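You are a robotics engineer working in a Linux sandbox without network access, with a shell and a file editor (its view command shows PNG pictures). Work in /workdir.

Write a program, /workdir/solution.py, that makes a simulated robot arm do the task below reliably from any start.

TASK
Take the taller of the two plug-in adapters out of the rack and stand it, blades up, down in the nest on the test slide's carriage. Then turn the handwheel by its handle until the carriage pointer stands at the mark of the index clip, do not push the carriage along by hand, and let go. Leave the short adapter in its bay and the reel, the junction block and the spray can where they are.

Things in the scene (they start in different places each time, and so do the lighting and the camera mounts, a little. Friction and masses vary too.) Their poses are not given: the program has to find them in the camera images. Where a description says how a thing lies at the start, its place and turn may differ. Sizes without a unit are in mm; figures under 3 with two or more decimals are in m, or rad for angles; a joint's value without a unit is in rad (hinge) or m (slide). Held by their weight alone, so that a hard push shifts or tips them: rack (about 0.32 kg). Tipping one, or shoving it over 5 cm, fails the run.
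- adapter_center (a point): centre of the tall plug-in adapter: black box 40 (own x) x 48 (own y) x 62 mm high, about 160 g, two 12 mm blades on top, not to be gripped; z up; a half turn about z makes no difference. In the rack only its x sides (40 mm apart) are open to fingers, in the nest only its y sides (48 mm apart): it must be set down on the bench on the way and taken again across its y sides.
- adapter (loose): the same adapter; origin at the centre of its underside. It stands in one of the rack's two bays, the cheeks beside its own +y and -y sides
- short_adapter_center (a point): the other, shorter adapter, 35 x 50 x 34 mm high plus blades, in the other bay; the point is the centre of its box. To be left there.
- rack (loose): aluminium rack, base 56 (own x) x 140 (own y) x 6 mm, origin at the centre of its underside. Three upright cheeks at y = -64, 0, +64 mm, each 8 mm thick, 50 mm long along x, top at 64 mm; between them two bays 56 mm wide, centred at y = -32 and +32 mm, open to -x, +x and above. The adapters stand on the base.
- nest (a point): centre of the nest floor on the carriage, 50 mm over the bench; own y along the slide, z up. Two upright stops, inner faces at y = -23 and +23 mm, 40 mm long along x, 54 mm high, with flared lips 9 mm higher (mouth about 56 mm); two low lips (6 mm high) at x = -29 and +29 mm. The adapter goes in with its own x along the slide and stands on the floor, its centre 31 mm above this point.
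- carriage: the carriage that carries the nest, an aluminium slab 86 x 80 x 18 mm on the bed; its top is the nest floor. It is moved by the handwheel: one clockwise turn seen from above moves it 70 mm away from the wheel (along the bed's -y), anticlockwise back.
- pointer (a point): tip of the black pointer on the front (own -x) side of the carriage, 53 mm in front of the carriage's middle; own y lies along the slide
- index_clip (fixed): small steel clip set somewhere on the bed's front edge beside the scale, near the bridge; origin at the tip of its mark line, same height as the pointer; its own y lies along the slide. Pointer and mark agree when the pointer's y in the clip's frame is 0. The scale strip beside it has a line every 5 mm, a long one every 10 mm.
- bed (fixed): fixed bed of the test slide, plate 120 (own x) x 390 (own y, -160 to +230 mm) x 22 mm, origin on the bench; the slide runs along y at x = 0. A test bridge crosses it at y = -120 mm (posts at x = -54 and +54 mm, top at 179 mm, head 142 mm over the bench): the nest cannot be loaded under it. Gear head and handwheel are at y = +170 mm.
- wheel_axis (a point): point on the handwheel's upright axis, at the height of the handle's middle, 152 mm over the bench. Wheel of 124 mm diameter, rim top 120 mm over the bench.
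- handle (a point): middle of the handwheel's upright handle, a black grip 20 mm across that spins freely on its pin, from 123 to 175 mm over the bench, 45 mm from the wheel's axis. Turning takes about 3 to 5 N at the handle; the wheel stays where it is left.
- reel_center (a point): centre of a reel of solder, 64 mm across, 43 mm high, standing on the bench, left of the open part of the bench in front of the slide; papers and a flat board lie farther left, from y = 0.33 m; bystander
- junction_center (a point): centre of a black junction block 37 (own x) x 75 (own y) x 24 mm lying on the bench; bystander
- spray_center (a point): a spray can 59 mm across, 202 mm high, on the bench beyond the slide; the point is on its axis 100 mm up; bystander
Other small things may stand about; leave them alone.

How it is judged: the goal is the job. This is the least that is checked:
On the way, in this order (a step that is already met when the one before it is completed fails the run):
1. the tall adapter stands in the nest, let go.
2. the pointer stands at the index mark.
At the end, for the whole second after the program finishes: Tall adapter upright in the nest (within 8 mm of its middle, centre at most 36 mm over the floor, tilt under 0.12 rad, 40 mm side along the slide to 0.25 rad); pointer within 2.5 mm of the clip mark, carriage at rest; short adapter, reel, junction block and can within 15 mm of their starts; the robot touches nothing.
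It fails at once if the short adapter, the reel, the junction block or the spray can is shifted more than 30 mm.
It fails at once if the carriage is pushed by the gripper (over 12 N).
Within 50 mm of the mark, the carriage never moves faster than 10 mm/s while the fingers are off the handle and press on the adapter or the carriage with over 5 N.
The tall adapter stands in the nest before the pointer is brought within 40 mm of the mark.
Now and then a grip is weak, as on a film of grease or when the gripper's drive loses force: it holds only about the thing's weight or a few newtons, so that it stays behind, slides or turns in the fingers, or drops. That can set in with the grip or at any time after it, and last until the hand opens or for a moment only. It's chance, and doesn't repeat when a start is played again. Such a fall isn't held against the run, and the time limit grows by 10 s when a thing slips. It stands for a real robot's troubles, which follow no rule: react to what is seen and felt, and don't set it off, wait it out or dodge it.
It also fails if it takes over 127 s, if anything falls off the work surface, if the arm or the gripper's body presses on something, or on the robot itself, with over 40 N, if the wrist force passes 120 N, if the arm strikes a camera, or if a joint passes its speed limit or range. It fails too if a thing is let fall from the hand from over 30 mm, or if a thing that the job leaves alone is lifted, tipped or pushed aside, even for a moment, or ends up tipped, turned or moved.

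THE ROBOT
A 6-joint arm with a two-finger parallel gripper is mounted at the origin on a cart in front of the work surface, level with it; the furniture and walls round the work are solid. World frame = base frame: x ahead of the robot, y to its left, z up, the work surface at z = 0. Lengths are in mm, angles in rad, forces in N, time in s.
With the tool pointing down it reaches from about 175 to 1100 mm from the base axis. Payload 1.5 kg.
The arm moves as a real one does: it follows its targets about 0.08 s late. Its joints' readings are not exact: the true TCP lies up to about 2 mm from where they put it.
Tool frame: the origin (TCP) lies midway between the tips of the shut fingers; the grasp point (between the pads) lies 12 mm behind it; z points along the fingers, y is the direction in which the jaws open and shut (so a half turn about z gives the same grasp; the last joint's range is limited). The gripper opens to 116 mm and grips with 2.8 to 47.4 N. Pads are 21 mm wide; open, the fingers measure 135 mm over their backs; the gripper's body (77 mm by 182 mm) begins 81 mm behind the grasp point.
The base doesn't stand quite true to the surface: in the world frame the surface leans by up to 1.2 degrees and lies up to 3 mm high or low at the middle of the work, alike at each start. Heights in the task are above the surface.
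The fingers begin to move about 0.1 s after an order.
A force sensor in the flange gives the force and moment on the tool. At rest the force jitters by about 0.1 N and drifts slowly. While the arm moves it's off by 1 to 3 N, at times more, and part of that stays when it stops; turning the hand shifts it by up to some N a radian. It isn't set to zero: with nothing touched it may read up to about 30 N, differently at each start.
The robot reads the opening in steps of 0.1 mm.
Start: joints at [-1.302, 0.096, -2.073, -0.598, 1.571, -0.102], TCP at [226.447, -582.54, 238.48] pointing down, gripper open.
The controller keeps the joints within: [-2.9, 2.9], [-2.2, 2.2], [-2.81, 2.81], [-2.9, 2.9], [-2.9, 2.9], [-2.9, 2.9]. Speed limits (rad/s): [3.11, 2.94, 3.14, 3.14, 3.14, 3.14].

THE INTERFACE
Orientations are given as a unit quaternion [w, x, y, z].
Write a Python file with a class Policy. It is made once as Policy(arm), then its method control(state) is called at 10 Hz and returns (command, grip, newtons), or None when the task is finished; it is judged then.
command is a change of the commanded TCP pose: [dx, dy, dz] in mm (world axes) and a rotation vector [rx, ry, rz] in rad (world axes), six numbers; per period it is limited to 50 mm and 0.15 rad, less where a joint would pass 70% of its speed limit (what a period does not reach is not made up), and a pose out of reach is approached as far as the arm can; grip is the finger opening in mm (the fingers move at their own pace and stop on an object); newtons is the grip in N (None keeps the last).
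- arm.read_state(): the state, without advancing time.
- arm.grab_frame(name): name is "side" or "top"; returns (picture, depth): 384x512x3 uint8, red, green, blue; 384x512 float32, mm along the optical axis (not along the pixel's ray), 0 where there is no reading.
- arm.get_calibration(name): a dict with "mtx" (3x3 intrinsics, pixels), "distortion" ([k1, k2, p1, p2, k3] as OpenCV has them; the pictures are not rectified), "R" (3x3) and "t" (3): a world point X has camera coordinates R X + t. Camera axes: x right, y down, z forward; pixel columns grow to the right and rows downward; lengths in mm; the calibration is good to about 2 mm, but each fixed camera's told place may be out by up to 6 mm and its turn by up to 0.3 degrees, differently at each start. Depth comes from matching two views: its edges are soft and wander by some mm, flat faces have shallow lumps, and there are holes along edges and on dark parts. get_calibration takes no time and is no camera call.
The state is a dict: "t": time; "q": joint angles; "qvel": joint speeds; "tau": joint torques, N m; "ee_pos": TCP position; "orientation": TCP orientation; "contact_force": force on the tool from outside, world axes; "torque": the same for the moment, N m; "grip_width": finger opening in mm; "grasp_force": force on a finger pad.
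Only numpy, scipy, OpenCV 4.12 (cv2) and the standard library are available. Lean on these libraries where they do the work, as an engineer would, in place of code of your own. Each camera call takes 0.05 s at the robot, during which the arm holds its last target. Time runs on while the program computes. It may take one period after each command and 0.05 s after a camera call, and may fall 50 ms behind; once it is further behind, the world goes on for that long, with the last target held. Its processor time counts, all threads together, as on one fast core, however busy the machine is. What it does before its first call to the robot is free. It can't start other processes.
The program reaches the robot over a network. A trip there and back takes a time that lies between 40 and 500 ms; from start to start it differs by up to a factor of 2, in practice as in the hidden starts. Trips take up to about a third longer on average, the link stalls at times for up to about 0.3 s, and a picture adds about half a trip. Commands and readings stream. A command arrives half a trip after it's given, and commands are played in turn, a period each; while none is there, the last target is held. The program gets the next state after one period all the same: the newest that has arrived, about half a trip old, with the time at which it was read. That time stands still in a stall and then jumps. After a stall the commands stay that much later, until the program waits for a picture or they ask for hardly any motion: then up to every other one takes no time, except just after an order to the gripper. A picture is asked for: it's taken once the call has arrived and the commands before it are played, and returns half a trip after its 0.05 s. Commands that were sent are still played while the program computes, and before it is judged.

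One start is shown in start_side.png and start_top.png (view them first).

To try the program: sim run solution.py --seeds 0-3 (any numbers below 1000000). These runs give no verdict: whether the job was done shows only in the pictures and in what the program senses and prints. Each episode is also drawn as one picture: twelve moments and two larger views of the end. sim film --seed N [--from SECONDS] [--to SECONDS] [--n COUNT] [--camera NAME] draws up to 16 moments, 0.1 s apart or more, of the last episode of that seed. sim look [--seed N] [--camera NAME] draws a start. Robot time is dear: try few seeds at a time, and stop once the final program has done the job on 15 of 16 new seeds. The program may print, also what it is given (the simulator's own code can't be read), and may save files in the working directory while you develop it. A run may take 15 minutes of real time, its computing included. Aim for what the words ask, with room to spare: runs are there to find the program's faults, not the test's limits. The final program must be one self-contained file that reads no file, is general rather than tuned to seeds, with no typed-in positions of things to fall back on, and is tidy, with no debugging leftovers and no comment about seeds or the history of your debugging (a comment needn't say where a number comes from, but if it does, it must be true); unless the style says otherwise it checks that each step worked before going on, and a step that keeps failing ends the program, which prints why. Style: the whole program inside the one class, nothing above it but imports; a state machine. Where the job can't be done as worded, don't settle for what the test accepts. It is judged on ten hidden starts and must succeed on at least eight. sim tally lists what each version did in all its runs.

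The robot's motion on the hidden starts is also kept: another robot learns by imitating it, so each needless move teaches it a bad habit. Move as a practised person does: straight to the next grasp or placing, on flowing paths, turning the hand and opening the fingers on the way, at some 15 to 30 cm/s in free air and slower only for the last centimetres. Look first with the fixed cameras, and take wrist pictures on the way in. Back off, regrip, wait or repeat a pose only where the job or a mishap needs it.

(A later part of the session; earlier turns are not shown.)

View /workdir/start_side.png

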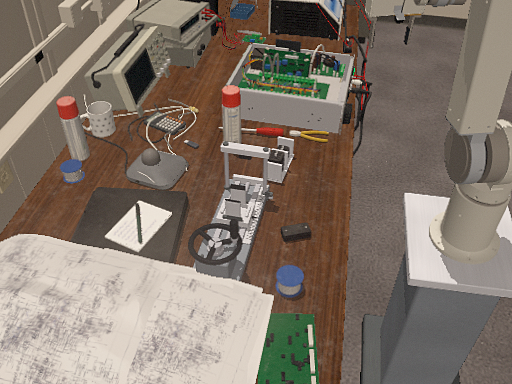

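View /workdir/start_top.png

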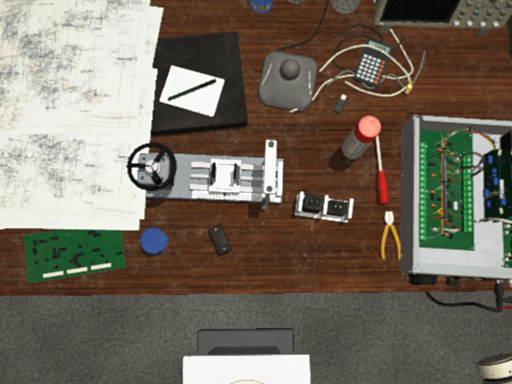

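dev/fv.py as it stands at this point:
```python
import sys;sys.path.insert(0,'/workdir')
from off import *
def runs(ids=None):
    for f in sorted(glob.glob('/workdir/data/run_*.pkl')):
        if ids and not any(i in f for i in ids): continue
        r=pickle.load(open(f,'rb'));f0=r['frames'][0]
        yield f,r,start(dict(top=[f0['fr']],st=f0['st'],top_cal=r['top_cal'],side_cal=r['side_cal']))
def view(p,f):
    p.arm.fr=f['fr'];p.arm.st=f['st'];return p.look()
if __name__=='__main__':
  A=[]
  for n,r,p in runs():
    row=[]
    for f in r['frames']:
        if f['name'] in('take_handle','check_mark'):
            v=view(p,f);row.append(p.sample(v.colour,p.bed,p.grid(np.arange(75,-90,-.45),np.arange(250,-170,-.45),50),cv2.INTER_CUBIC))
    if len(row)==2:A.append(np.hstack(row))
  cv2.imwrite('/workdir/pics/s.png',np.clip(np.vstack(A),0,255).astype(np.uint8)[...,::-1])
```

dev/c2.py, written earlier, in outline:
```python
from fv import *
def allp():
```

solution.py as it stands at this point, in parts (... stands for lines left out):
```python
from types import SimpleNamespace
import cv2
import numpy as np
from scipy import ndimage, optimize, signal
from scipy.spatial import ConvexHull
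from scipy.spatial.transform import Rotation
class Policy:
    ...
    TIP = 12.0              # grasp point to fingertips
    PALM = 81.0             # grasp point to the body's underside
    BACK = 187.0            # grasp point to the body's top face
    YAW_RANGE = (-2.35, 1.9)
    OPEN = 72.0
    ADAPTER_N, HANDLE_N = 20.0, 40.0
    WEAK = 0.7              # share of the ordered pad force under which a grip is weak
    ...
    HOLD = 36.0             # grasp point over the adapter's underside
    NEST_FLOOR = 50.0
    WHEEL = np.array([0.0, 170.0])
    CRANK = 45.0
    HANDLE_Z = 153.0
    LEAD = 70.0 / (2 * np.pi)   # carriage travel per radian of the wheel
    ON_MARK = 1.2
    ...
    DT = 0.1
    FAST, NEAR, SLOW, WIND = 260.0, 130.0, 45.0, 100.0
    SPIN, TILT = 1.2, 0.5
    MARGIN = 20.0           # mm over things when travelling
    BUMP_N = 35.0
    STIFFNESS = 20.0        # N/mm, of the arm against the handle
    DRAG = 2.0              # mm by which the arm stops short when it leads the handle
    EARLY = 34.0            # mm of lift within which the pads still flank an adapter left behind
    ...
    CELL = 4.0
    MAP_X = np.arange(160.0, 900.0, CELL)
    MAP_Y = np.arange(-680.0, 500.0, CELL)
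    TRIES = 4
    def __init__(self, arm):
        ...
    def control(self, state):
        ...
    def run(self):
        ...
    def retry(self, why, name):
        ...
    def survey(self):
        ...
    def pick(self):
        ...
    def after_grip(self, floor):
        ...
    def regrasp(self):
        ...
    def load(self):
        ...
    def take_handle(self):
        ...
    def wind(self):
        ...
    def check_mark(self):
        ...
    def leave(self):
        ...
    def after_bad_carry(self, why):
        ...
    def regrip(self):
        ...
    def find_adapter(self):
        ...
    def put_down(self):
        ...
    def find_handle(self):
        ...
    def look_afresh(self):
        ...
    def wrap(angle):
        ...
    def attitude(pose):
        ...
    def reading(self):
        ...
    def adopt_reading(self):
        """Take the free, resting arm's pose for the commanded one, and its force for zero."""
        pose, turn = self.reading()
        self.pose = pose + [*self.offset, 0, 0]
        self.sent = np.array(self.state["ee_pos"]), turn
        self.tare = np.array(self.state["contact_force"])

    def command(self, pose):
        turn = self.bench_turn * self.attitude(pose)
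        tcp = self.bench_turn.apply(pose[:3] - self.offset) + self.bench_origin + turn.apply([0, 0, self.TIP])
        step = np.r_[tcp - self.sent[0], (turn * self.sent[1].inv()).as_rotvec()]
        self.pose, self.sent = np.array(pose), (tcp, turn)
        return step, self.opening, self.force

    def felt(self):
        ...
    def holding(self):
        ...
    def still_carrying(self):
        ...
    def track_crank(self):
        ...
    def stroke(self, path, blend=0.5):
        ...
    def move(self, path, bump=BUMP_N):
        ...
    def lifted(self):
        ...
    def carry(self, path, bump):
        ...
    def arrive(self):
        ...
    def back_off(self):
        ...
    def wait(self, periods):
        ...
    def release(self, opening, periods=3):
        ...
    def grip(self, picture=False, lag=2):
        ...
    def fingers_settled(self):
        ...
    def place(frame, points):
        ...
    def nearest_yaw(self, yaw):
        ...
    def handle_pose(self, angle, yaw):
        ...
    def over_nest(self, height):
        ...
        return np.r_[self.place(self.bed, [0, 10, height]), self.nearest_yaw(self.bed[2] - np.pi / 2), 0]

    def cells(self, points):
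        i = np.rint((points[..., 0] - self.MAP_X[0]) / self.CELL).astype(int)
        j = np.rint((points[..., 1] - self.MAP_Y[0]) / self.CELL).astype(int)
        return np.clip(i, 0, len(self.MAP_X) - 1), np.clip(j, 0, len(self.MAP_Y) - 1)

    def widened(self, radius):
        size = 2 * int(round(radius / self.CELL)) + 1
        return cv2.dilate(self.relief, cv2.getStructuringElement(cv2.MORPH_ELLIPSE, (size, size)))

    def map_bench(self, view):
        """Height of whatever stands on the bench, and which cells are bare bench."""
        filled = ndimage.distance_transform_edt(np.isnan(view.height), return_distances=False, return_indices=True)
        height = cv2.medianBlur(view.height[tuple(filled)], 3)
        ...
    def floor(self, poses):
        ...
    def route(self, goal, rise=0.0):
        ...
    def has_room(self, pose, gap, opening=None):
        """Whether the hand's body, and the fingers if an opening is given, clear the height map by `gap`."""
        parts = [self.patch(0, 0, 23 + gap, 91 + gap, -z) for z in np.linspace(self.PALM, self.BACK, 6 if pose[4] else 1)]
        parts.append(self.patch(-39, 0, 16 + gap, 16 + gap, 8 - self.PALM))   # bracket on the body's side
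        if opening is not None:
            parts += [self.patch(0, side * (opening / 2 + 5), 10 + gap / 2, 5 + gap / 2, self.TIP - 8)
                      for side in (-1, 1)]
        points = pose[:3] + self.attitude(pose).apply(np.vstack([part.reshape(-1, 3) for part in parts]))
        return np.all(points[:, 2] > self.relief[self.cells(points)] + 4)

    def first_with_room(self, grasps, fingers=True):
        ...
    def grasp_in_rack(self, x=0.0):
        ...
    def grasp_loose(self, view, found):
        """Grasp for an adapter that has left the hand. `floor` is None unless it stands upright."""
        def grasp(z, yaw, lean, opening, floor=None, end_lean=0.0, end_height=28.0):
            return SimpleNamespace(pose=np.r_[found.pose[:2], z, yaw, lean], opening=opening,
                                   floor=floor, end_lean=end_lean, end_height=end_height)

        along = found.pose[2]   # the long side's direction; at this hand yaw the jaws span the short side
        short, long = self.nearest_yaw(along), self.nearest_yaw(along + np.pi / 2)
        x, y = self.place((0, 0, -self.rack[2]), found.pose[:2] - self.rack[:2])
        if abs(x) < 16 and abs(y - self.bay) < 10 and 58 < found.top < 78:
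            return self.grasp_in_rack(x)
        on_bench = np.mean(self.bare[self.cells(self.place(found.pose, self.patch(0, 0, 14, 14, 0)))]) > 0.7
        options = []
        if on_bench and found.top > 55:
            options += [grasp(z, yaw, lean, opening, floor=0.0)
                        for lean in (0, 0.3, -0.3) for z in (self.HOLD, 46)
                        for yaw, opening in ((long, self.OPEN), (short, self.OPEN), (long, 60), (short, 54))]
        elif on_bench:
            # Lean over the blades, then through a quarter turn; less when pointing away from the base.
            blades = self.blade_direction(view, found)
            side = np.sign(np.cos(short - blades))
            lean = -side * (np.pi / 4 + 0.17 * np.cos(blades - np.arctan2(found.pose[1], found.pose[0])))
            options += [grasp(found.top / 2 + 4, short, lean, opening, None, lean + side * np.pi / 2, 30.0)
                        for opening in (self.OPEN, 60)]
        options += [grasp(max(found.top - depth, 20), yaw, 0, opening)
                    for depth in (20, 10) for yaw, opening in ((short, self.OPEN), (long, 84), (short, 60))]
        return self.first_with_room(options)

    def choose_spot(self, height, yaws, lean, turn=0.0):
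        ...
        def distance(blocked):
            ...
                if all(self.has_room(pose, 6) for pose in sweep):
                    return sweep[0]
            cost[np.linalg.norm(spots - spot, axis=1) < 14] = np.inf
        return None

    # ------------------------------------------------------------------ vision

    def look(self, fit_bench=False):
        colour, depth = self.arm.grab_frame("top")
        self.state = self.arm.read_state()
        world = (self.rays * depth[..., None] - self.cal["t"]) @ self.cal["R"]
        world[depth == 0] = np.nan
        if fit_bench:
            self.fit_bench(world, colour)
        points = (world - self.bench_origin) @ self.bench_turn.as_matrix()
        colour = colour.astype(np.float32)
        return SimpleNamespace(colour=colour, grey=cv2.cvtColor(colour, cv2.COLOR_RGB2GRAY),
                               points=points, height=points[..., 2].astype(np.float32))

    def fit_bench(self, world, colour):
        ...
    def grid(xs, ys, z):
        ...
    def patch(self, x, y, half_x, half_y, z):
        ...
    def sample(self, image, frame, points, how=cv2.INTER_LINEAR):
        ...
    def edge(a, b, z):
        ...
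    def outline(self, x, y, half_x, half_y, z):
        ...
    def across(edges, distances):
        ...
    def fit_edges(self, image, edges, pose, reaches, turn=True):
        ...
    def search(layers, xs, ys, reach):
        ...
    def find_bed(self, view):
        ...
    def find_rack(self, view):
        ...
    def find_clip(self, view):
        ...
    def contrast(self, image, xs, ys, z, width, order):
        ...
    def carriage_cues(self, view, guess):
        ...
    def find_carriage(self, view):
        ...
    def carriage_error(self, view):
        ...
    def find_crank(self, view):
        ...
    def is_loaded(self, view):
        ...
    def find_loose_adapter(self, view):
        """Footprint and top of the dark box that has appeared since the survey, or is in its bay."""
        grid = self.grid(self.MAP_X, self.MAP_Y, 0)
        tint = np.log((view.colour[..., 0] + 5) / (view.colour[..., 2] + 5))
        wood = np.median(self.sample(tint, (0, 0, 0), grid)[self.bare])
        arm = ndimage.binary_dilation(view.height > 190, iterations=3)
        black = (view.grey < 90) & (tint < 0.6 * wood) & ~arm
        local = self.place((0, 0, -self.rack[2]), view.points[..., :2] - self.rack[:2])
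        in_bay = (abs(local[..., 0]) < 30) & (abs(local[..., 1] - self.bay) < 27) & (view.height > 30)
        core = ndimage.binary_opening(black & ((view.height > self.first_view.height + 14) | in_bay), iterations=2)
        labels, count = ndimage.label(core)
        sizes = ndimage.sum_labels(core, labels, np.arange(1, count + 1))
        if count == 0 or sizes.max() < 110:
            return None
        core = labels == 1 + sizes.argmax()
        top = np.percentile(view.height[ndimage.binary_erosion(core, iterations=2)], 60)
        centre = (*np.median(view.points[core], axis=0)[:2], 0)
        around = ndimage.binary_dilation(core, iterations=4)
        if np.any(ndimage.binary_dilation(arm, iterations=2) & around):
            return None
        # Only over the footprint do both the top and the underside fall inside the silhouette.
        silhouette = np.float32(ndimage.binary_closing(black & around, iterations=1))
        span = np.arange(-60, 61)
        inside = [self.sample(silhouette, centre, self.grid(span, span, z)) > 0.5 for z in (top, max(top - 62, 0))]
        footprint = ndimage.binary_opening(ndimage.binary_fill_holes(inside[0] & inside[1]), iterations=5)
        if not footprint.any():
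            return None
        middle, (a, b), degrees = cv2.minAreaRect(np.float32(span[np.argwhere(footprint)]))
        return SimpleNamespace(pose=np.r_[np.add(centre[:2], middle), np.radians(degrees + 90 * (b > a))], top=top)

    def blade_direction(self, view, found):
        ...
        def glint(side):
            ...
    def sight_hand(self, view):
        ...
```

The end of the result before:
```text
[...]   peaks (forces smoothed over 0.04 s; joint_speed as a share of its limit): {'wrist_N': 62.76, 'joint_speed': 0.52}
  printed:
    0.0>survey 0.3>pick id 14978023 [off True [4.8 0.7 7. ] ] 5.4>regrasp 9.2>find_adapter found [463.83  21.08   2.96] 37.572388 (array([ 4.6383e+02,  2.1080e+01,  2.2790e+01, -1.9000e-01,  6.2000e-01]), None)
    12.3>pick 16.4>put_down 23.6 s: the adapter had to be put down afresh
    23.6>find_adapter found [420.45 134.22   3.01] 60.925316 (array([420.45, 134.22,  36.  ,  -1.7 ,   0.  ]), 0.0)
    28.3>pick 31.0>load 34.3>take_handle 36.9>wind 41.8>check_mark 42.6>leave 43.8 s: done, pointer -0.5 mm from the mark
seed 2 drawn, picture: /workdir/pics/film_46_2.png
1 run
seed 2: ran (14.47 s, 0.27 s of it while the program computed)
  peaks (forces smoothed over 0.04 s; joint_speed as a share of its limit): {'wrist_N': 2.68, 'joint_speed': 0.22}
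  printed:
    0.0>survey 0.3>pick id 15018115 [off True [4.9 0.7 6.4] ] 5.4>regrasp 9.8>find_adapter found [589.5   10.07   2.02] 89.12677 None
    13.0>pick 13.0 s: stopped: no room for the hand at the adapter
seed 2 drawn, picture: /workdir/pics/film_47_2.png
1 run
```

```bash
cd /workdir/dev; cat > fa.py <<'E'
from fv import *
A=[]
for n,r,p in runs(sys.argv[1:]):
    for f in r['frames']:
        if f['name']=='find_adapter':
            v=view(p,f);p.pose=f['pose'];fo=p.find_loose_adapter(v)
            if fo is None: print(n,None);continue
            g=p.grasp_loose(v,fo);print(n[-12:-4],fo.pose,fo.top,p.place((0,0,-p.bed[2]),fo.pose[:2]-p.bed[:2]),g and g.pose)
            im=p.sample(v.colour,fo.pose,p.grid(np.arange(70,-70,-.4),np.arange(70,-70,-.4),fo.top),cv2.INTER_CUBIC);cv2.drawMarker(im,(175,175),(255,0,0));A.append(im)
A+=[A[0]*0]*(-len(A)%5)
cv2.imwrite('/workdir/pics/s.png',np.clip(np.vstack([np.hstack(A[i:i+5]) for i in range(0,len(A),5)]),0,255).astype(np.uint8)[...,::-1])
E
python3 fa.py 15018115 14978023 14875501 14267714 14227475
```

View /workdir/pics/s.png

```text
14227475 [ 385.8  -209.7     3.14] 68.97875 [-231.48 -220.18] [ 385.86 -206.6    42.     -1.59    0.  ]
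14227475 [ 423.67 -111.56    0.21] 62.974472 [-175.41 -131.17] [ 423.67 -111.56   36.     -1.36    0.  ]
14267714 [ 395.4  -114.84    2.28] 46.914864 [-270.75  -66.44] [ 395.4  -114.84   27.46   -0.86   -0.93]
14267714 [ 399.45 -117.25    2.36] 58.940895 [-266.98  -69.26] [ 399.45 -117.25   36.      0.79    0.  ]
14875501 [ 392.01 -112.09    2.27] 37.892365 [-273.83  -63.34] [ 392.01 -112.09   22.95   -0.87    0.64]
14875501 [385.71 -98.44   2.23] 40.349144 [-278.64  -49.11] [385.71 -98.44  24.17  -0.91   0.65]
14875501 [396.16 -90.19   1.15] 61.13191 [-267.38  -42.01] [396.16 -90.19  36.    -0.42   0.  ]
14978023 [463.83  21.08   2.96] 37.572388 [-112.81  -57.82] [463.83  21.08  22.79  -0.19   0.62]
14978023 [420.45 134.22   3.01] 60.925316 [-163.24   52.36] [420.45 134.22  36.    -1.7    0.  ]
15018115 [589.5   10.07   2.02] 89.12677 [ 13.3  -60.87] None
```

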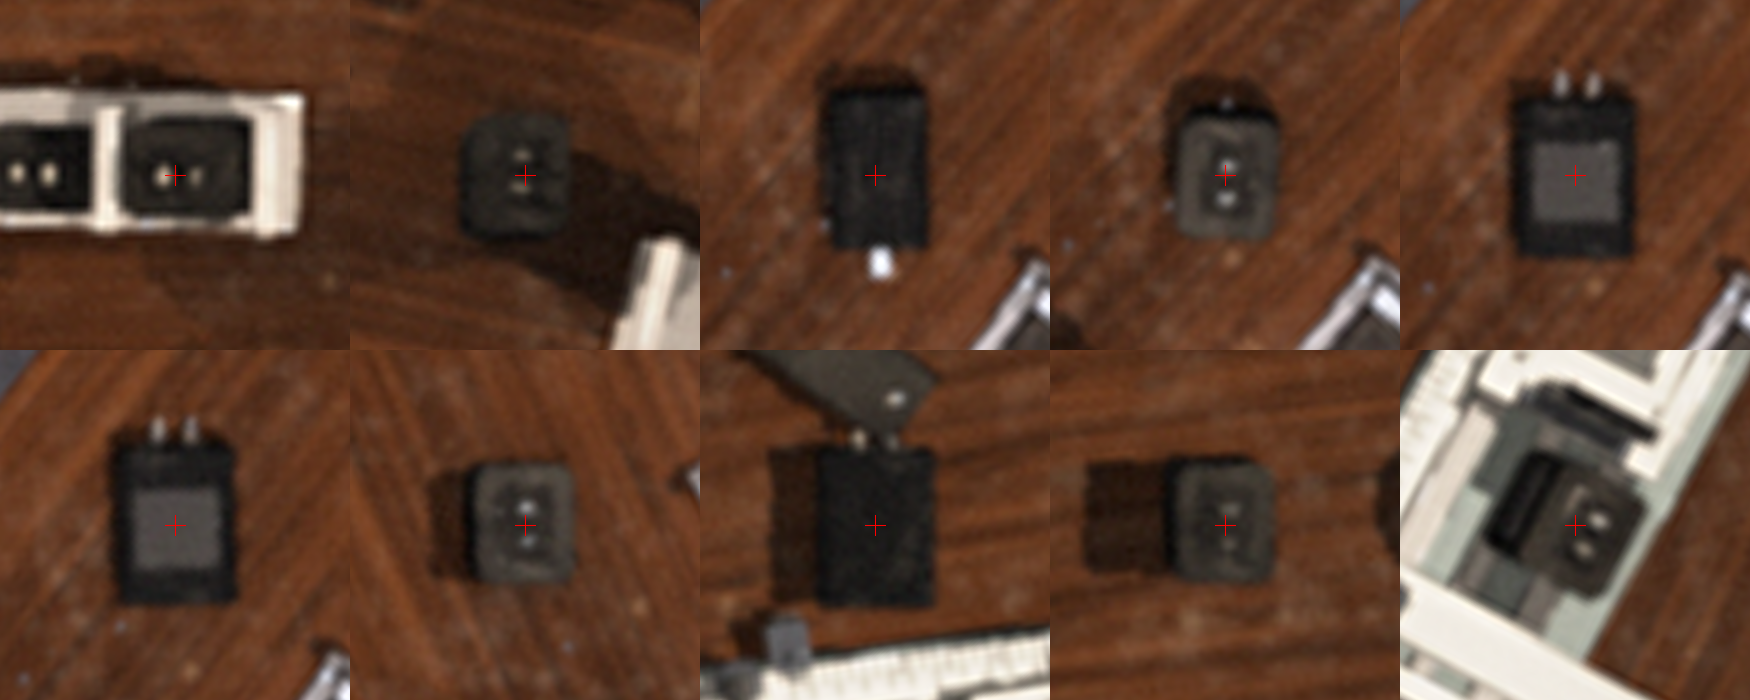

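```bash
cd /workdir; python3 - <<'E'
s=open('solution.py').read()
def rep(a,b):
    global s
    assert s.count(a)==1,(s.count(a),a)
    s=s.replace(a,b)
rep("black = (view.grey < 90) & (tint < 0.6 * wood) & ~arm","black = ndimage.binary_fill_holes((view.grey < 90) & (tint < 0.6 * wood)) & ~arm")
rep("        silhouette = np.float32(ndimage.binary_closing(black & around, iterations=1))\n","        silhouette = black & around & (view.grey < np.median(view.grey[core]) + 22)\n        silhouette = np.float32(ndimage.binary_fill_holes(ndimage.binary_closing(silhouette)))\n")
rep("        return SimpleNamespace(pose=np.r_[np.add(centre[:2], middle), np.radians(degrees + 90 * (b > a))], top=top)","        pose = np.r_[np.add(centre[:2], middle), np.radians(degrees + 90 * (b > a))]\n        return SimpleNamespace(pose=pose, length=max(a, b), top=top)")
rep('''        options += [grasp(max(found.top - depth, 20), yaw, 0, opening)
                    for depth in (20, 10) for yaw, opening in ((short, self.OPEN), (long, 84), (short, 60))]
''','''        # Else any hold that gets it to a free place; not lengthwise, which would be on the blades.
        yaws = (short, long) if found.length < 56 else (short,)
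        options += [grasp(max(found.top - depth, 20), yaw + twist, lean, opening)
                    for twist in (0, 0.25, -0.25) for lean in (0, 0.3, -0.3) for depth in (22, 10)
                    for yaw in yaws for opening in (self.OPEN, 60)]
''')
open('solution.py','w').write(s)
E
cd dev; python3 fa.py 15018115 14978023 14875501 14267714 14227475; cat ../solution.py
```

```text
14227475 [ 384.97 -209.51    1.57] 70.21861 [-232.25 -219.83] [ 385.03 -206.58   42.     -1.59    0.  ]
14227475 [ 423.43 -111.5     0.23] 63.570206 [-175.63 -131.06] [ 423.43 -111.5    36.     -1.34    0.  ]
14267714 [ 395.04 -113.74    2.32] 46.914864 [-270.99  -65.3 ] [ 395.04 -113.74   24.91   -0.82    0.  ]
14267714 [ 399.45 -117.25    2.36] 60.044006 [-266.98  -69.26] [ 399.45 -117.25   36.      0.79    0.  ]
14875501 [ 392.2  -112.32    2.27] 37.892365 [-273.66  -63.59] [ 392.2  -112.32   22.95   -0.87    0.64]
14875501 [385.71 -98.44   2.23] 40.349144 [-278.64  -49.11] [385.71 -98.44  24.17  -0.91   0.65]
14875501 [396.15 -90.07   1.15] 62.454494 [-267.37  -41.89] [396.15 -90.07  36.    -0.42   0.  ]
14978023 [465.01  20.86   2.96] 37.572388 [-111.62  -57.97] [465.01  20.86  22.79  -0.19   0.62]
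14978023 [420.45 134.22   3.01] 60.925316 [-163.24   52.36] [420.45 134.22  36.    -1.7    0.  ]
15018115 [589.68   9.61   1.53] 91.8861 [ 13.52 -61.32] [589.68   9.61  69.89  -1.61   0.  ]
from types import SimpleNamespace

import cv2
import numpy as np
from scipy import ndimage, optimize, signal
from scipy.spatial import ConvexHull
from scipy.spatial.transform import Rotation


class Policy:
    """Loads the tall adapter into the slide's nest and winds the carriage to the clip.

    Each state is a generator: it yields one command per period and returns the
    name of the next state.

    Work is done in the bench frame, as the top camera sees it (z = 0 on the bench).
    The top face of the hand, seen in the same camera, ties the robot to that frame.
    A flat pose is (x, y, yaw). A hand pose is (x, y, z, yaw, lean) of the grasp
    point, with lean about the jaws' axis.
    """

    # Hand, mm and N
    TIP = 12.0              # grasp point to fingertips
    PALM = 81.0             # grasp point to the body's underside
    BACK = 187.0            # grasp point to the body's top face
    YAW_RANGE = (-2.35, 1.9)
    OPEN = 72.0
    ADAPTER_N, HANDLE_N = 20.0, 40.0
    WEAK = 0.7              # share of the ordered pad force under which a grip is weak

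    # Job, mm
    HOLD = 36.0             # grasp point over the adapter's underside
    NEST_FLOOR = 50.0
    WHEEL = np.array([0.0, 170.0])
    CRANK = 45.0
    HANDLE_Z = 153.0
    LEAD = 70.0 / (2 * np.pi)   # carriage travel per radian of the wheel
    ON_MARK = 1.2

    # Motion, mm/s and rad/s
    DT = 0.1
    FAST, NEAR, SLOW, WIND = 260.0, 130.0, 45.0, 100.0
    SPIN, TILT = 1.2, 0.5
    MARGIN = 20.0           # mm over things when travelling
    BUMP_N = 35.0
    STIFFNESS = 20.0        # N/mm, of the arm against the handle
    DRAG = 2.0              # mm by which the arm stops short when it leads the handle
    EARLY = 34.0            # mm of lift within which the pads still flank an adapter left behind

    # Height map of the bench
    CELL = 4.0
    MAP_X = np.arange(160.0, 900.0, CELL)
    MAP_Y = np.arange(-680.0, 500.0, CELL)

    TRIES = 4

    def __init__(self, arm):
        self.arm = arm
        self.states = {
            "survey": self.survey, "pick": self.pick, "regrasp": self.regrasp,
            "load": self.load, "take_handle": self.take_handle, "wind": self.wind,
            "check_mark": self.check_mark, "leave": self.leave,
            "regrip": self.regrip, "find_adapter": self.find_adapter,
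            "put_down": self.put_down, "find_handle": self.find_handle,
        }
        self.machine = self.run()
        self.state = None
        self.failures = {}
        self.outcome = "done"
        self.opening, self.force = 116.0, self.ADAPTER_N
        self.held = None            # opening on the thing in the hand
        self.hold = self.HOLD
        self.shaky = False          # the present grip has been felt to weaken
        self.weak_periods = 0
        self.sighted = False
        self.offset = np.zeros(3)   # where the camera sees the hand less where the robot reports it
        self.cal = arm.get_calibration("top")
        v, u = np.mgrid[:384, :512]
        pixels = np.dstack([u, v]).reshape(-1, 1, 2).astype(np.float32)
        rays = cv2.undistortPoints(pixels, self.cal["mtx"], self.cal["distortion"])
        self.rays = np.dstack([rays.reshape(384, 512, 2), np.ones((384, 512))])

    def control(self, state):
        self.state = state
        return next(self.machine, None)

    def run(self):
        name = "survey"
        while name in self.states:
            name = yield from self.states[name]()
        print(f"{self.state['t']:.1f} s: {name}")

    def retry(self, why, name):
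        """Go on with state `name` after a failed step, unless that step keeps failing."""
        self.failures[why] = self.failures.get(why, 0) + 1
        if self.failures[why] >= self.TRIES:
            return f"stopped: {why}"
        print(f"{self.state['t']:.1f} s: {why}")
        return name

    # ------------------------------------------------------- states of the job

    def survey(self):
        """Find the bench, the slide, the clip and the tall adapter in one picture."""
        view = self.first_view = self.look(fit_bench=True)
        self.adopt_reading()
        self.bed, self.rack = self.find_bed(view), self.find_rack(view)
        if self.bed is None or self.rack is None:
            yield from self.wait(1)
            return self.retry("the slide or the rack is not to be seen", "survey")
        self.mark = self.find_clip(view)
        self.carriage = self.find_carriage(view)
        self.crank_angle = self.find_crank(view)
        self.goal_angle = self.crank_angle + (self.mark - self.carriage) / self.LEAD
        self.map_bench(view)
        self.bay = max((-32, 32), key=lambda y: np.nanmedian(
            self.sample(view.height, self.rack, self.patch(0, y, 12, 14, 55))))
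        self.grasp = self.grasp_in_rack()
        return "pick"

    def pick(self):
        """Go to the adapter, sight the hand on the way in, and grip."""
        if self.grasp is None:
            return "stopped: no room for the hand at the adapter"
        target = self.grasp.pose
        self.opening, self.force = self.grasp.opening, self.ADAPTER_N
        self.last_seen = target[:2]
        path = self.route(target + [0, 0, 72, 0, 0])
        if not self.sighted:
            if not (yield from self.move(path)):
                return self.retry("the hand met something on its way", "find_adapter")
            self.sight_hand(self.look())
            path = []
        if not (yield from self.move(path + [(target + [0, 0, 12, 0, 0], self.NEAR), (target, 2 * self.SLOW)])):
            return self.retry("the fingers met something over the adapter", "find_adapter")
        yield from self.grip()
        if self.grasp.floor is None and self.held is not None and self.held > 36:
            return "put_down"
        return self.after_grip(self.grasp.floor)

    def after_grip(self, floor):
        """The opening tells which sides of the standing adapter are held."""
        for width, name in ((40, "regrasp"), (48, "load")):
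            if self.held is not None and abs(self.held - width) < 3:
                self.hold, self.taken_from = self.pose[2] - floor, self.pose.copy()
                return name
        self.held = None
        return self.retry("the fingers did not close on the adapter", "find_adapter")

    def regrasp(self):
        """Stand the adapter on the bench, turn the hand about it, take its y sides."""
        yaw = self.nearest_yaw(self.bed[2])
        down = self.choose_spot(self.hold - 1.5, [yaw], self.pose[4], turn=-np.pi / 2)
        if down is None:
            return "stopped: no free place on the bench"
        path = self.route(down + [0, 0, 16, 0, 0]) + [(down, self.SLOW)]
        if not (yield from self.carry(path, self.BUMP_N)):
            return self.after_bad_carry("the adapter did not reach the bench")
        yield from self.release(84.0, periods=1)
        self.sight_hand(self.look())   # the hand lies across the arm here, so both its ends show
        if not self.sighted:
            return self.retry("the hand is not to be seen", "find_adapter")
        if not (yield from self.move([(np.r_[self.pose[:2], self.HOLD, yaw - np.pi / 2, 0], self.NEAR)])):
            return self.retry("the hand met something while turning", "find_adapter")
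        yield from self.grip()
        name = self.after_grip(0.0)
        return self.retry("the adapter turned with the hand", name) if name == "regrasp" else name

    def load(self):
        """Carry the adapter over the nest, lower it between the stops, let go."""
        if self.carriage < -45:
            return "stopped: the nest is too near the bridge to be loaded"
        nest = self.place(self.bed, [0, self.carriage, self.NEST_FLOOR + self.hold - 1.5])
        down = np.r_[nest, self.nearest_yaw(self.bed[2] - np.pi / 2), self.pose[4]]
        path = self.route(down + [0, 0, 90, 0, 0])
        path += [(down + [0, 0, 50, 0, 0], 60.0), (down + [0, 0, 12, 0, 0], 80.0), (down, self.SLOW)]
        if not (yield from self.carry(path, 20.0)):
            return self.after_bad_carry("the adapter did not reach the nest's floor")
        yield from self.release(self.OPEN)
        return "take_handle"

    def take_handle(self):
        """Slide the open jaws round the handle and grip it; check the nest meanwhile."""
        target = self.handle_pose(self.crank_angle, self.nearest_yaw(self.bed[2] - np.pi / 2))
        before = target - np.r_[self.place((0, 0, self.bed[2]), [0, 35, 0]), 0, 0]
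        risen = np.r_[self.pose[:2], max(self.pose[2], self.HANDLE_Z + 4), self.pose[3:]]
        doubtful = self.shaky
        self.opening, self.force = self.OPEN, self.HANDLE_N
        if not (yield from self.move([(risen, self.NEAR), (before, self.FAST), (target, self.NEAR)])):
            return self.retry("the hand met something on its way to the handle", "find_handle")
        view = yield from self.grip(picture=True)
        loaded = self.is_loaded(view)
        if loaded is False or (loaded is None and doubtful):
            self.held = None
            return self.retry("the adapter is not seen to stand in the nest", "find_adapter")
        if self.held is None or abs(self.held - 20) > 3:
            return self.retry("the fingers did not close on the handle", "find_handle")
        self.give = np.r_[self.felt() / self.STIFFNESS, 0, 0]   # centres the circle on the wheel's axis
        return "wind"

    def wind(self):
        """Lead the handle round by the angle that takes the pointer to the mark."""
        turn = self.goal_angle - self.crank_angle
        turn += np.sign(turn) * self.DRAG / self.CRANK
        angles = self.crank_angle + np.linspace(0, turn, int(abs(turn) / 0.05) + 2)
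        path = [(self.handle_pose(angle, self.pose[3]) + self.give,
                 self.WIND if abs(angles[-1] - angle) > 0.3 else self.SLOW) for angle in angles]
        for pose in self.stroke(path, blend=0.3):
            yield self.command(pose)
            self.track_crank()
            if not self.holding() or self.weak_periods > 3 or np.linalg.norm(self.felt()) > 85:
                return self.retry("the handle was not held", "find_handle")
        return "check_mark"

    def check_mark(self):
        """Still holding the handle, see where the carriage stands and wind on if need be."""
        yield from self.wait(3)
        view = self.look()
        if not self.holding():
            return self.retry("the handle was not held", "find_handle")
        self.track_crank()
        error = self.carriage_error(view)
        if abs(error) > self.ON_MARK:
            self.goal_angle = self.crank_angle - error / self.LEAD
            name = self.retry("the pointer is off the mark", "wind")
            if name == "wind":
                return name
            self.outcome = name
        else:
            self.outcome = f"done, pointer {error:+.1f} mm from the mark"
        self.carriage = self.mark
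        if self.is_loaded(view) is False:
            self.outcome = "stopped: the adapter does not stand in the nest"
        return "leave"

    def leave(self):
        """Let go of the handle and lift the hand off it."""
        yield from self.release(60.0)
        yield from self.move([(self.pose + [0, 0, 60, 0, 0], self.NEAR)], bump=np.inf)
        return self.outcome if self.state["grip_width"] > 25 else "stopped: the fingers did not open"

    # --------------------------------------------------- states after a mishap

    def after_bad_carry(self, why):
        if self.held is not None and self.weak_periods > 1 and self.lifted() < self.EARLY:
            return self.retry("the grip weakened at the lift", "regrip")
        return self.retry(why, "find_adapter")

    def regrip(self):
        """Put the barely lifted adapter back, open the hand and grip again."""
        opening = self.held + 20
        self.held = None
        yield from self.move([(self.taken_from, 2 * self.SLOW)])
        yield from self.release(opening, periods=4)
        yield from self.grip(lag=7)
        return self.after_grip(self.taken_from[2] - self.hold)

    def find_adapter(self):
        """Take the arm out of the camera's view and see where the adapter has got to."""
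        if self.holding():
            yield from self.back_off()
            if self.holding():
                self.grasp = SimpleNamespace(end_lean=self.pose[4], end_height=self.hold)
                return "put_down"
        yield from self.release(84.0, periods=0 if self.state["grip_width"] > 60 else 2)
        for side in (-160, 330):
            park = np.r_[self.last_seen + [0, side], 165, self.nearest_yaw(self.bed[2] - np.pi / 2), 0]
            park[2] = max(park[2], self.floor(park))
            yield from self.move(self.route(park, rise=self.pose[2] + 60 if self.pose[2] < 160 else 0), bump=np.inf)
            view = yield from self.look_afresh()
            if self.is_loaded(view):
                yield from self.move(self.route(self.over_nest(self.HANDLE_Z + 15)))
                return "take_handle"
            found = self.find_loose_adapter(view)
            if found is not None:
                self.grasp = self.grasp_loose(view, found)
                return "pick"
        return self.retry("the adapter is not to be seen", "find_adapter")

    def put_down(self):
        """Set a fallen or badly held adapter on a free place, righting it if it lay flat."""
        yaws = self.pose[3] + np.array([0, 0.5, -0.5, 1, -1, 1.5, -1.5])
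        yaws = yaws[(yaws > self.YAW_RANGE[0] + 0.4) & (yaws < self.YAW_RANGE[1] - 0.4)]
        down = self.choose_spot(self.grasp.end_height, yaws, self.grasp.end_lean)
        if down is None:
            return "stopped: no free place on the bench"
        path = self.route(down + [0, 0, 40, 0, 0], rise=self.pose[2] + 50) + [(down, self.SLOW)]
        if (yield from self.move(path, bump=60.0)):
            yield from self.arrive()
        if self.reading()[0][2] + self.offset[2] < down[2] + 25:
            yield from self.release(84.0)
< truncated lines 302-648 >
...or = points[:, 2] - basis @ plane
            keep = abs(error) < 2.5 * error[keep].std()
        self.bench_turn = Rotation.from_rotvec([plane[1], -plane[0], 0])
        self.bench_origin = np.array([0, 0, plane[2]])

    @staticmethod
    def grid(xs, ys, z):
        return np.dstack(np.broadcast_arrays(np.asarray(xs, float)[:, None], np.asarray(ys, float), z))

    def patch(self, x, y, half_x, half_y, z):
        return self.grid(np.linspace(x - half_x, x + half_x, int(half_x) + 1),
                         np.linspace(y - half_y, y + half_y, int(half_y) + 1), z)

    def sample(self, image, frame, points, how=cv2.INTER_LINEAR):
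        """The image's values at a 2-D array of points given in a flat frame."""
        world = self.place(frame, points) @ self.bench_turn.as_matrix().T + self.bench_origin
        camera = world @ self.cal["R"].T + self.cal["t"]
        ray = camera[..., :2] / camera[..., 2:]
        k1, k2 = self.cal["distortion"][:2]
        radius2 = (ray ** 2).sum(-1, keepdims=True)
        pixels = ray * (1 + k1 * radius2 + k2 * radius2 ** 2) * np.diag(self.cal["mtx"])[:2] + self.cal["mtx"][:2, 2]
        return cv2.remap(image, pixels.astype(np.float32), None, how, borderMode=cv2.BORDER_REPLICATE)

    @staticmethod
    def edge(a, b, z):
        """Rows (x, y, z, nx, ny) along an edge that is brighter on its left."""
        a, b = np.array(a, float), np.array(b, float)
        length = np.linalg.norm(b - a)
        count = int(length / 3) + 2
        return np.c_[np.linspace(a, b, count), np.tile([z, (a[1] - b[1]) / length, (b[0] - a[0]) / length], (count, 1))]

    def outline(self, x, y, half_x, half_y, z):
        """Edges of a bright rectangle."""
        corners = [x, y] + np.array([[-1, -1], [1, -1], [1, 1], [-1, 1], [-1, -1]]) * [half_x, half_y]
        return np.vstack([self.edge(a, b, z)[1:-1] for a, b in zip(corners, corners[1:])])

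    @staticmethod
    def across(edges, distances):
        """Points at the given distances along each edge point's normal."""
        normals = np.c_[edges[:, 3:], np.zeros(len(edges))]
        return edges[:, None, :3] + distances[:, None] * normals[:, None]

    def fit_edges(self, image, edges, pose, reaches, turn=True):
        """Flat pose that lays model edges on the image's, and which of them fit."""
        pose, fits = np.array(pose, float), np.zeros(len(edges), bool)
        lever = (edges[:, 0] * edges[:, 4] - edges[:, 1] * edges[:, 3]) / 100
        jacobian = np.c_[edges[:, 3:], lever * turn]
        for reach in reaches if len(edges) else ():
            distances = np.arange(-reach - 2, reach + 2.1, 0.25)
            profiles = self.sample(image, pose, self.across(edges, distances), cv2.INTER_CUBIC)
            slope = ndimage.gaussian_filter1d(profiles, 3, order=1)[:, 8:-8]
            shift = distances[8:-8][slope.argmax(1)]
            found = (abs(shift) < reach) & (slope.max(1) > 0.6)
            step = optimize.least_squares(lambda d: np.r_[(jacobian @ d - shift)[found], 0.05 * d], np.zeros(3),
                                          loss="cauchy", f_scale=reach / 3).x
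            pose = np.r_[self.place(pose, step[:2]), pose[2] + step[2] / 100]
            fits = found & (abs(jacobian @ step - shift) < 1.5)
        return pose, fits

    @staticmethod
    def search(layers, xs, ys, reach):
        """Best score and flat pose of a pattern; a layer is a mask and the boxes it should fill."""
        step = xs[1] - xs[0]
        x, y = step * np.mgrid[-(reach // step):reach // step + 1, -(reach // step):reach // step + 1]
        best = (-1.0,)
        for yaw in np.radians(np.arange(-90, 90, 6)):
            u, v = np.cos(yaw) * x + np.sin(yaw) * y, np.cos(yaw) * y - np.sin(yaw) * x
            score = 0
            for mask, boxes in layers:
                kernel = np.any([(abs(u - bx) <= hx) & (abs(v - by) <= hy) for bx, by, hx, hy in boxes], axis=0)
                score = score + cv2.filter2D(np.float32(mask), -1, kernel / kernel.sum()) / len(layers)
            i, j = np.unravel_index(score.argmax(), score.shape)
            best = max(best, (score[i, j], xs[i], ys[j], yaw))
        return best[0], np.array(best[1:])

    def find_bed(self, view):
        """The wheel's dark rim and the bridge give a first pose, their edges and the plate's the fine one."""
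        xs, ys = np.arange(350.0, 850.0, 2), np.arange(-300.0, 450.0, 2)
        plane = self.grid(xs, ys, 114)
        height = self.sample(view.height, (0, 0, 0), plane, cv2.INTER_NEAREST)
        grey = self.sample(view.grey, (0, 0, 0), plane)
        rim = np.float32(~(abs(height - 110) > 35)) * np.clip((110 - grey) / 70, 0, 1)
        ring = abs(2 * np.hypot(*np.mgrid[-32:33, -32:33]) - 56) < 4
        score = cv2.filter2D(rim, -1, ring / ring.sum())
        i, j = np.unravel_index(score.argmax(), score.shape)
        yaws = np.arange(-0.8, 0.8, 0.005)
        bars = np.array([self.place((xs[i], ys[j], yaw), self.patch(0, -290, 50, 4, 175)).reshape(-1, 3) for yaw in yaws])
        hits = np.mean(abs(self.sample(view.height, (0, 0, 0), bars, cv2.INTER_NEAREST) - 175) < 20, axis=1)
        yaw = yaws[hits >= 0.8 * hits.max()].mean()
        spokes = np.linspace(0, 2 * np.pi, 90, endpoint=False)
        outward = np.c_[np.cos(spokes), np.sin(spokes)]
        edges = np.vstack([self.outline(0, -120, 64, 13, 175),
                           self.edge((59, -60), (59, 100), 22), self.edge((-59, 100), (-59, -70), 22),
                           np.c_[self.WHEEL + 61.5 * outward, np.full(90, 114), outward]])
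        first = np.r_[self.place((xs[i], ys[j], yaw), -self.WHEEL), yaw]
        pose, fits = self.fit_edges(view.grey, edges, first, (10, 6, 4, 3))
        return pose if fits.mean() > 0.5 else None

    def find_rack(self, view):
        """Three bright cheeks with dark bays between them and bare bench beside."""
        xs, ys = np.arange(270.0, 720.0, 3), np.arange(-420.0, 100.0, 3)
        plane = self.grid(xs, ys, 64)
        grey = self.sample(view.grey, (0, 0, 0), plane)
        height = self.sample(view.height, (0, 0, 0), plane, cv2.INTER_NEAREST)
        raised = ~(abs(height - 55) > 28)
        score, pose = self.search([(raised & (grey > 85), [(0, y, 22, 3) for y in (-64, 0, 64)]),
                                   (raised & (grey < 85), [(0, y, 14, 16) for y in (-32, 32)]),
                                   (abs(height) < 18, [(x, 0, 5, 60) for x in (-46, 46)])], xs, ys, 84)
        edges = np.vstack([self.outline(0, y, 25, 4.5, 64) for y in (-64, 0, 64)])
        return self.fit_edges(view.grey, edges, pose, (6, 3, 2))[0] if score > 0.7 else None

    def find_clip(self, view):
        """Bed y of the mark: the middle of the grey tab that stands out over the brown wood."""
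        ys = np.arange(-150, -50, 0.25)
        tint = np.log((view.colour[..., 2] + 5) / (view.colour[..., 0] + 5))
        profile = self.sample(tint, self.bed, self.grid(np.arange(-76, -65.9, 0.5), ys, 21), cv2.INTER_CUBIC).mean(0)
        slope = ndimage.gaussian_filter1d(profile, 5, order=1)
        k = 56 + ndimage.uniform_filter1d(profile, 64)[56:-56].argmax()
        return (ys[k - 56 + slope[k - 56:k].argmax()] + ys[k + slope[k:k + 56].argmin()]) / 2

    def contrast(self, image, xs, ys, z, width, order):
        """Derivative along the slide of the image averaged over `xs`: order 1 shows edges, 2 dark lines."""
        strip = self.sample(image, self.bed, self.grid(xs, ys, z), cv2.INTER_CUBIC).mean(0)
        return ndimage.gaussian_filter1d(strip, width / (ys[1] - ys[0]), order=order)

    def carriage_cues(self, view, guess):
        """The carriage's shift from `guess` by its pointer, its slab's end and the foot of a stop."""
        shifts = np.arange(-12, 12.1, 0.25)
        near = abs(shifts) <= 4.5
        shade = np.log(view.grey + 10)
        cues = [self.contrast(view.grey, np.arange(-50, -44.9, 0.5), guess + shifts, 28, 2, 2),
                -self.contrast(shade, np.r_[-41:-26, 33:42], guess + 39.6 + shifts, 50, 1, 1),
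                self.contrast(shade, np.arange(-18, 19), guess + 36.7 + shifts, 52, 1, 1)]
        return [shifts[near][cue[near].argmax()] for cue in cues]

    def find_carriage(self, view):
        """Bed y of the empty carriage: the nest's two dark stops, averaged with pointer and slab."""
        ys = np.arange(-100, 90, 0.25)
        shade = self.contrast(np.log(view.grey + 10), np.arange(-15, 16, 2), ys, 97, 1.5, 0)
        stops = ys[(np.interp(ys - 27, ys, shade) + np.interp(ys + 27, ys, shade)).argmin()]
        shifts = np.array([0, *self.carriage_cues(view, stops)[:2]])
        return stops + shifts[abs(shifts - np.median(shifts)) < 2].mean()

    def carriage_error(self, view):
        """How far the carriage is short of the mark: the median of two things seen and the turns made."""
        pointer, slab, foot = self.carriage_cues(view, self.mark)
        behind_post = self.mark < -108
        return np.median([foot if behind_post else pointer, slab, (self.crank_angle - self.goal_angle) * self.LEAD])

    def find_crank(self, view):
        """Angle of the handle in the bed frame: the spokes give it finely, height tells which spoke."""
        angles = np.radians(np.arange(360))
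        radial = np.c_[np.cos(angles), np.sin(angles), np.zeros(360)][:, None]
        tangent = np.cross([0, 0, 1], radial)
        spokes = [*self.WHEEL, 114] + np.arange(16, 40, 2)[:, None] * radial
        shade = np.log(view.grey + 10)
        contrast = sum(sign * self.sample(shade, self.bed, spokes + side * tangent).mean(1)
                       for side, sign in ((-7, 1), (-2, -1), (2, -1), (7, 1)))
        options = contrast.reshape(3, 120).sum(0).argmax() + np.array([0, 120, 240])
        tops = self.patch(*self.WHEEL, 5, 5, 172).reshape(-1, 3) + self.CRANK * radial[options]
        heights = self.sample(np.nan_to_num(view.height, nan=135), self.bed, tops).mean(1)
        return angles[options[heights.argmax()]]

    def is_loaded(self, view):
        """Whether the adapter's dark top is at its height over the nest; None if that is hidden."""
        top = self.patch(0, self.carriage, 15, 11, self.NEST_FLOOR + 62)
        cover = (view.height > 200) | ((view.height > 150) & (view.grey > 100))
        clear = self.sample(np.float32(ndimage.binary_dilation(cover, iterations=5)), self.bed, top) < 0.5
        heights = self.sample(view.height, self.bed, top, cv2.INTER_NEAREST)[clear]
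        if np.isfinite(heights).sum() < 0.3 * clear.size:
            return None
        dark = np.mean(self.sample(view.grey, self.bed, top)[clear] < 100)
        return bool(dark > 0.8 and abs(np.nanmedian(heights) - self.NEST_FLOOR - 62) < 10)

    def find_loose_adapter(self, view):
        """Footprint and top of the dark box that has appeared since the survey, or is in its bay."""
        grid = self.grid(self.MAP_X, self.MAP_Y, 0)
        tint = np.log((view.colour[..., 0] + 5) / (view.colour[..., 2] + 5))
        wood = np.median(self.sample(tint, (0, 0, 0), grid)[self.bare])
        arm = ndimage.binary_dilation(view.height > 190, iterations=3)
        black = ndimage.binary_fill_holes((view.grey < 90) & (tint < 0.6 * wood)) & ~arm
        local = self.place((0, 0, -self.rack[2]), view.points[..., :2] - self.rack[:2])
        in_bay = (abs(local[..., 0]) < 30) & (abs(local[..., 1] - self.bay) < 27) & (view.height > 30)
        core = ndimage.binary_opening(black & ((view.height > self.first_view.height + 14) | in_bay), iterations=2)
        labels, count = ndimage.label(core)
        sizes = ndimage.sum_labels(core, labels, np.arange(1, count + 1))
        if count == 0 or sizes.max() < 110:
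            return None
        core = labels == 1 + sizes.argmax()
        top = np.percentile(view.height[ndimage.binary_erosion(core, iterations=2)], 60)
        centre = (*np.median(view.points[core], axis=0)[:2], 0)
        around = ndimage.binary_dilation(core, iterations=4)
        if np.any(ndimage.binary_dilation(arm, iterations=2) & around):
            return None
        # Only over the footprint do both the top and the underside fall inside the silhouette.
        silhouette = black & around & (view.grey < np.median(view.grey[core]) + 22)
        silhouette = np.float32(ndimage.binary_fill_holes(ndimage.binary_closing(silhouette)))
        span = np.arange(-60, 61)
        inside = [self.sample(silhouette, centre, self.grid(span, span, z)) > 0.5 for z in (top, max(top - 62, 0))]
        footprint = ndimage.binary_opening(ndimage.binary_fill_holes(inside[0] & inside[1]), iterations=5)
        if not footprint.any():
            return None
        middle, (a, b), degrees = cv2.minAreaRect(np.float32(span[np.argwhere(footprint)]))
        pose = np.r_[np.add(centre[:2], middle), np.radians(degrees + 90 * (b > a))]
        return SimpleNamespace(pose=pose, length=max(a, b), top=top)

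    def blade_direction(self, view, found):
        """Direction of the end of a lying adapter from which bright blades stick out."""
        def glint(side):
            blue = self.sample(view.colour[..., 2].copy(), found.pose, self.patch(side * 38, 0, 5, 10, found.top / 2))
            return np.percentile(blue, 92)

        return found.pose[2] + np.pi * (glint(-1) > glint(1))

    def sight_hand(self, view):
        """Update the offset between robot and camera from the top face of the hand, if it shows well."""
        pose, turn = self.reading()
        axes = self.bench_turn.inv() * turn
        face = axes.apply(np.vstack([self.patch(0, y, 8, 13, -self.BACK).reshape(-1, 3) for y in (-66, 66)]))[None]
        offset = self.offset.copy()
        for reaches in ((14, 6), (4, 3)):
            points = pose[:3] + offset + face
            rise = self.sample(view.height, (0, 0, 0), points, cv2.INTER_NEAREST) - points[..., 2]
            rise = rise[abs(rise) < 22]
            if rise.size < 30:
                return
            offset[2] += np.median(rise)
            centre = pose[:3] + offset + axes.apply([0, 0, -self.BACK])
            frame = np.r_[centre[:2], pose[3]]
            edges = self.outline(0, 0, 23, 91.5, centre[2])
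            edges[:, 2] += edges[:, 0] * np.sin(pose[4])
            edges[:, 0] *= np.cos(pose[4])
            # An edge is of no use under the wrist, or against something as bright as the hand.
            lines = self.across(edges, np.arange(-reaches[0], reaches[0] + 1))
            hidden = self.sample(view.height, frame, lines, cv2.INTER_NEAREST) > centre[2] + 30
            glare = self.sample(self.first_view.grey, frame, lines) > 150
            edges = edges[~(hidden | glare).any(1)]
            found, fits = self.fit_edges(view.grey, edges, frame, reaches, turn=False)
            offset[:2] += found[:2] - centre[:2]
        on_sides, on_ends = abs(edges[fits, 3:]).sum(0)
        if on_sides >= 25 and on_ends >= 9:
            self.pose[:3] += offset - self.offset
            self.offset, self.sighted = offset, True
```

```bash
cd /workdir; (cd dev; python3 -c "
from c2 import *
print([round(float(p.mark),1) for n,p in allp()][:34])"); python3 - <<'E'
s=open('solution.py').read()
def rep(a,b):
    global s
    assert s.count(a)==1,(s.count(a),a)
    s=s.replace(a,b)
rep('''        ys = np.arange(-150, -50, 0.25)
        tint = np.log((view.colour[..., 2] + 5) / (view.colour[..., 0] + 5))
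        profile = self.sample(tint, self.bed, self.grid(np.arange(-76, -65.9, 0.5), ys, 21), cv2.INTER_CUBIC).mean(0)
        slope = ndimage.gaussian_filter1d(profile, 5, order=1)
        k = 56 + ndimage.uniform_filter1d(profile, 64)[56:-56].argmax()
        return (ys[k - 56 + slope[k - 56:k].argmax()] + ys[k + slope[k:k + 56].argmin()]) / 2
''','''        xs, ys = np.arange(-76, -65.9, 0.5), np.arange(-160, -40, 0.25)
        tint = np.log((view.colour[..., 2] + 5) / (view.colour[..., 0] + 5))
        level = self.contrast(tint, xs, ys, 21, 3, 0)
        flanks = np.maximum(np.interp(ys - 17, ys, level), np.interp(ys + 17, ys, level))
        middle = ys[(level - flanks).argmax()]
        slope = self.contrast(tint, xs, ys, 21, 1.25, 1)
        sides = [ys[np.where(abs(ys - middle + 9 * sign) < 6, sign * slope, -np.inf).argmax()] for sign in (1, -1)]
        return np.mean(sides)
''')
rep('''        return np.c_[np.linspace(a, b, count), np.tile([z, (a[1] - b[1]) / length, (b[0] - a[0]) / length], (count, 1))]
''','''        normal = np.array([a[1] - b[1], b[0] - a[0]]) / length
        return np.c_[np.linspace(a, b, count), np.tile([z, *normal], (count, 1))]
''')
rep('''        bars = np.array([self.place((xs[i], ys[j], yaw), self.patch(0, -290, 50, 4, 175)).reshape(-1, 3) for yaw in yaws])
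''','''        bar = self.patch(0, -290, 50, 4, 175).reshape(-1, 3)
        bars = np.array([self.place((xs[i], ys[j], yaw), bar) for yaw in yaws])
''')
rep('''        spokes = np.linspace(0, 2 * np.pi, 90, endpoint=False)
        outward = np.c_[np.cos(spokes), np.sin(spokes)]
''','''        around = np.linspace(0, 2 * np.pi, 90, endpoint=False)
        outward = np.c_[np.cos(around), np.sin(around)]
''')
rep('''        parts = [self.patch(0, 0, 23 + gap, 91 + gap, -z) for z in np.linspace(self.PALM, self.BACK, 6 if pose[4] else 1)]
''','''        levels = np.linspace(self.PALM, self.BACK, 6 if pose[4] else 1)
        parts = [self.patch(0, 0, 23 + gap, 91 + gap, -z) for z in levels]
''')
rep("# N/mm, of the arm against the handle","# N/mm, roughly, of the arm against the handle")
rep("# mm by which the arm stops short when it leads the handle","# mm by which the arm tends to stop short when it leads the handle")
rep("        self.hold = self.HOLD\n","        self.hold = self.HOLD       # grasp point over the held adapter's underside\n")
rep("        self.weak_periods = 0\n        self.sighted = False\n","        self.weak_periods = 0       # for how long it has been weak\n        self.sighted = False        # the offset has been measured\n")
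rep("    def after_bad_carry(self, why):\n",'    def after_bad_carry(self, why):\n        """The state that follows a carry that was broken off."""\n')
rep("    def command(self, pose):\n",'    def command(self, pose):\n        """The order that takes the commanded TCP to a hand pose."""\n')
rep("    def look(self, fit_bench=False):\n",'    def look(self, fit_bench=False):\n        """A top picture, with each pixel\'s point in the bench frame; NaN where there is no depth."""\n')
rep("    def widened(self, radius):\n",'    def widened(self, radius):\n        """The highest thing within `radius` of each cell."""\n')
rep("    def patch(self, x, y, half_x, half_y, z):\n",'    def patch(self, x, y, half_x, half_y, z):\n        """A level rectangle of points about 2 mm apart."""\n')
open('solution.py','w').write(s)
E
awk 'length>120' solution.py; (cd dev; python3 -c "
from c2 import *
print([round(float(p.mark),1) for n,p in allp()][:34])"); sim run solution.py --seeds 100-107 | grep -v drawn
```

```text
[-103.4, -107.4, -99.1, -93.4, -109.1, -94.5, -100.9, -108.4, -93.5, -94.8, -107.9, -108.6, -104.2, -92.1, -113.8, -120.1, -103.8, -108.1, -98.1, -119.5, -91.4, -91.4, -101.5, -102.9, -114.8, -119.2, -95.6, -108.6, -90.5, -96.9, -121.1, -105.4, -95.6, -114.8]
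[-103.4, -107.4, -99.1, -93.4, -109.1, -94.5, -100.9, -108.4, -93.5, -94.8, -107.9, -108.6, -104.2, -92.1, -113.8, -120.1, -103.8, -108.1, -98.1, -119.5, -91.4, -91.4, -101.5, -102.9, -114.8, -119.2, -95.6, -108.6, -90.5, -96.9, -121.1, -105.4, -95.6, -114.8]
seed 100: ran (29.6 s, 0.28 s of it while the program computed)
  peaks (forces smoothed over 0.04 s; joint_speed as a share of its limit): {'wrist_N': 53.97, 'joint_speed': 0.34}
  printed:
    13.9 s: weak grip
    27.9 s: done, pointer +0.5 mm from the mark
seed 101: ran (26.58 s, 0.24 s of it while the program computed)
  peaks (forces smoothed over 0.04 s; joint_speed as a share of its limit): {'wrist_N': 27.49, 'joint_speed': 0.38}
  printed:
    5.3 s: the grip weakened at the lift
    25.0 s: done, pointer -0.5 mm from the mark
seed 102: ran (25.06 s, 0.25 s of it while the program computed)
  peaks (forces smoothed over 0.04 s; joint_speed as a share of its limit): {'wrist_N': 27.82, 'joint_speed': 0.38}
  printed:
    23.5 s: done, pointer -0.0 mm from the mark
seed 103: ran (26.17 s, 0.23 s of it while the program computed)
  peaks (forces smoothed over 0.04 s; joint_speed as a share of its limit): {'wrist_N': 50.37, 'joint_speed': 0.38}
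  printed:
    24.6 s: done, pointer +0.7 mm from the mark
seed 104: ran (24.65 s, 0.27 s of it while the program computed)
  peaks (forces smoothed over 0.04 s; joint_speed as a share of its limit): {'wrist_N': 59.34, 'joint_speed': 0.38}
  printed:
    23.1 s: done, pointer +0.0 mm from the mark
seed 105: ran (27.75 s, 0.28 s of it while the program computed)
  peaks (forces smoothed over 0.04 s; joint_speed as a share of its limit): {'wrist_N': 60.14, 'joint_speed': 0.38}
  printed:
    26.0 s: done, pointer +0.6 mm from the mark
seed 106: ran (27.42 s, 0.29 s of it while the program computed)
  peaks (forces smoothed over 0.04 s; joint_speed as a share of its limit): {'wrist_N': 24.32, 'joint_speed': 0.38}
  printed:
    25.8 s: done, pointer +0.8 mm from the mark
seed 107: ran (26.67 s, 0.24 s of it while the program computed)
  peaks (forces smoothed over 0.04 s; joint_speed as a share of its limit): {'wrist_N': 43.8, 'joint_speed': 0.38}
  printed:
    25.1 s: done, pointer +1.0 mm from the mark
8 run
```

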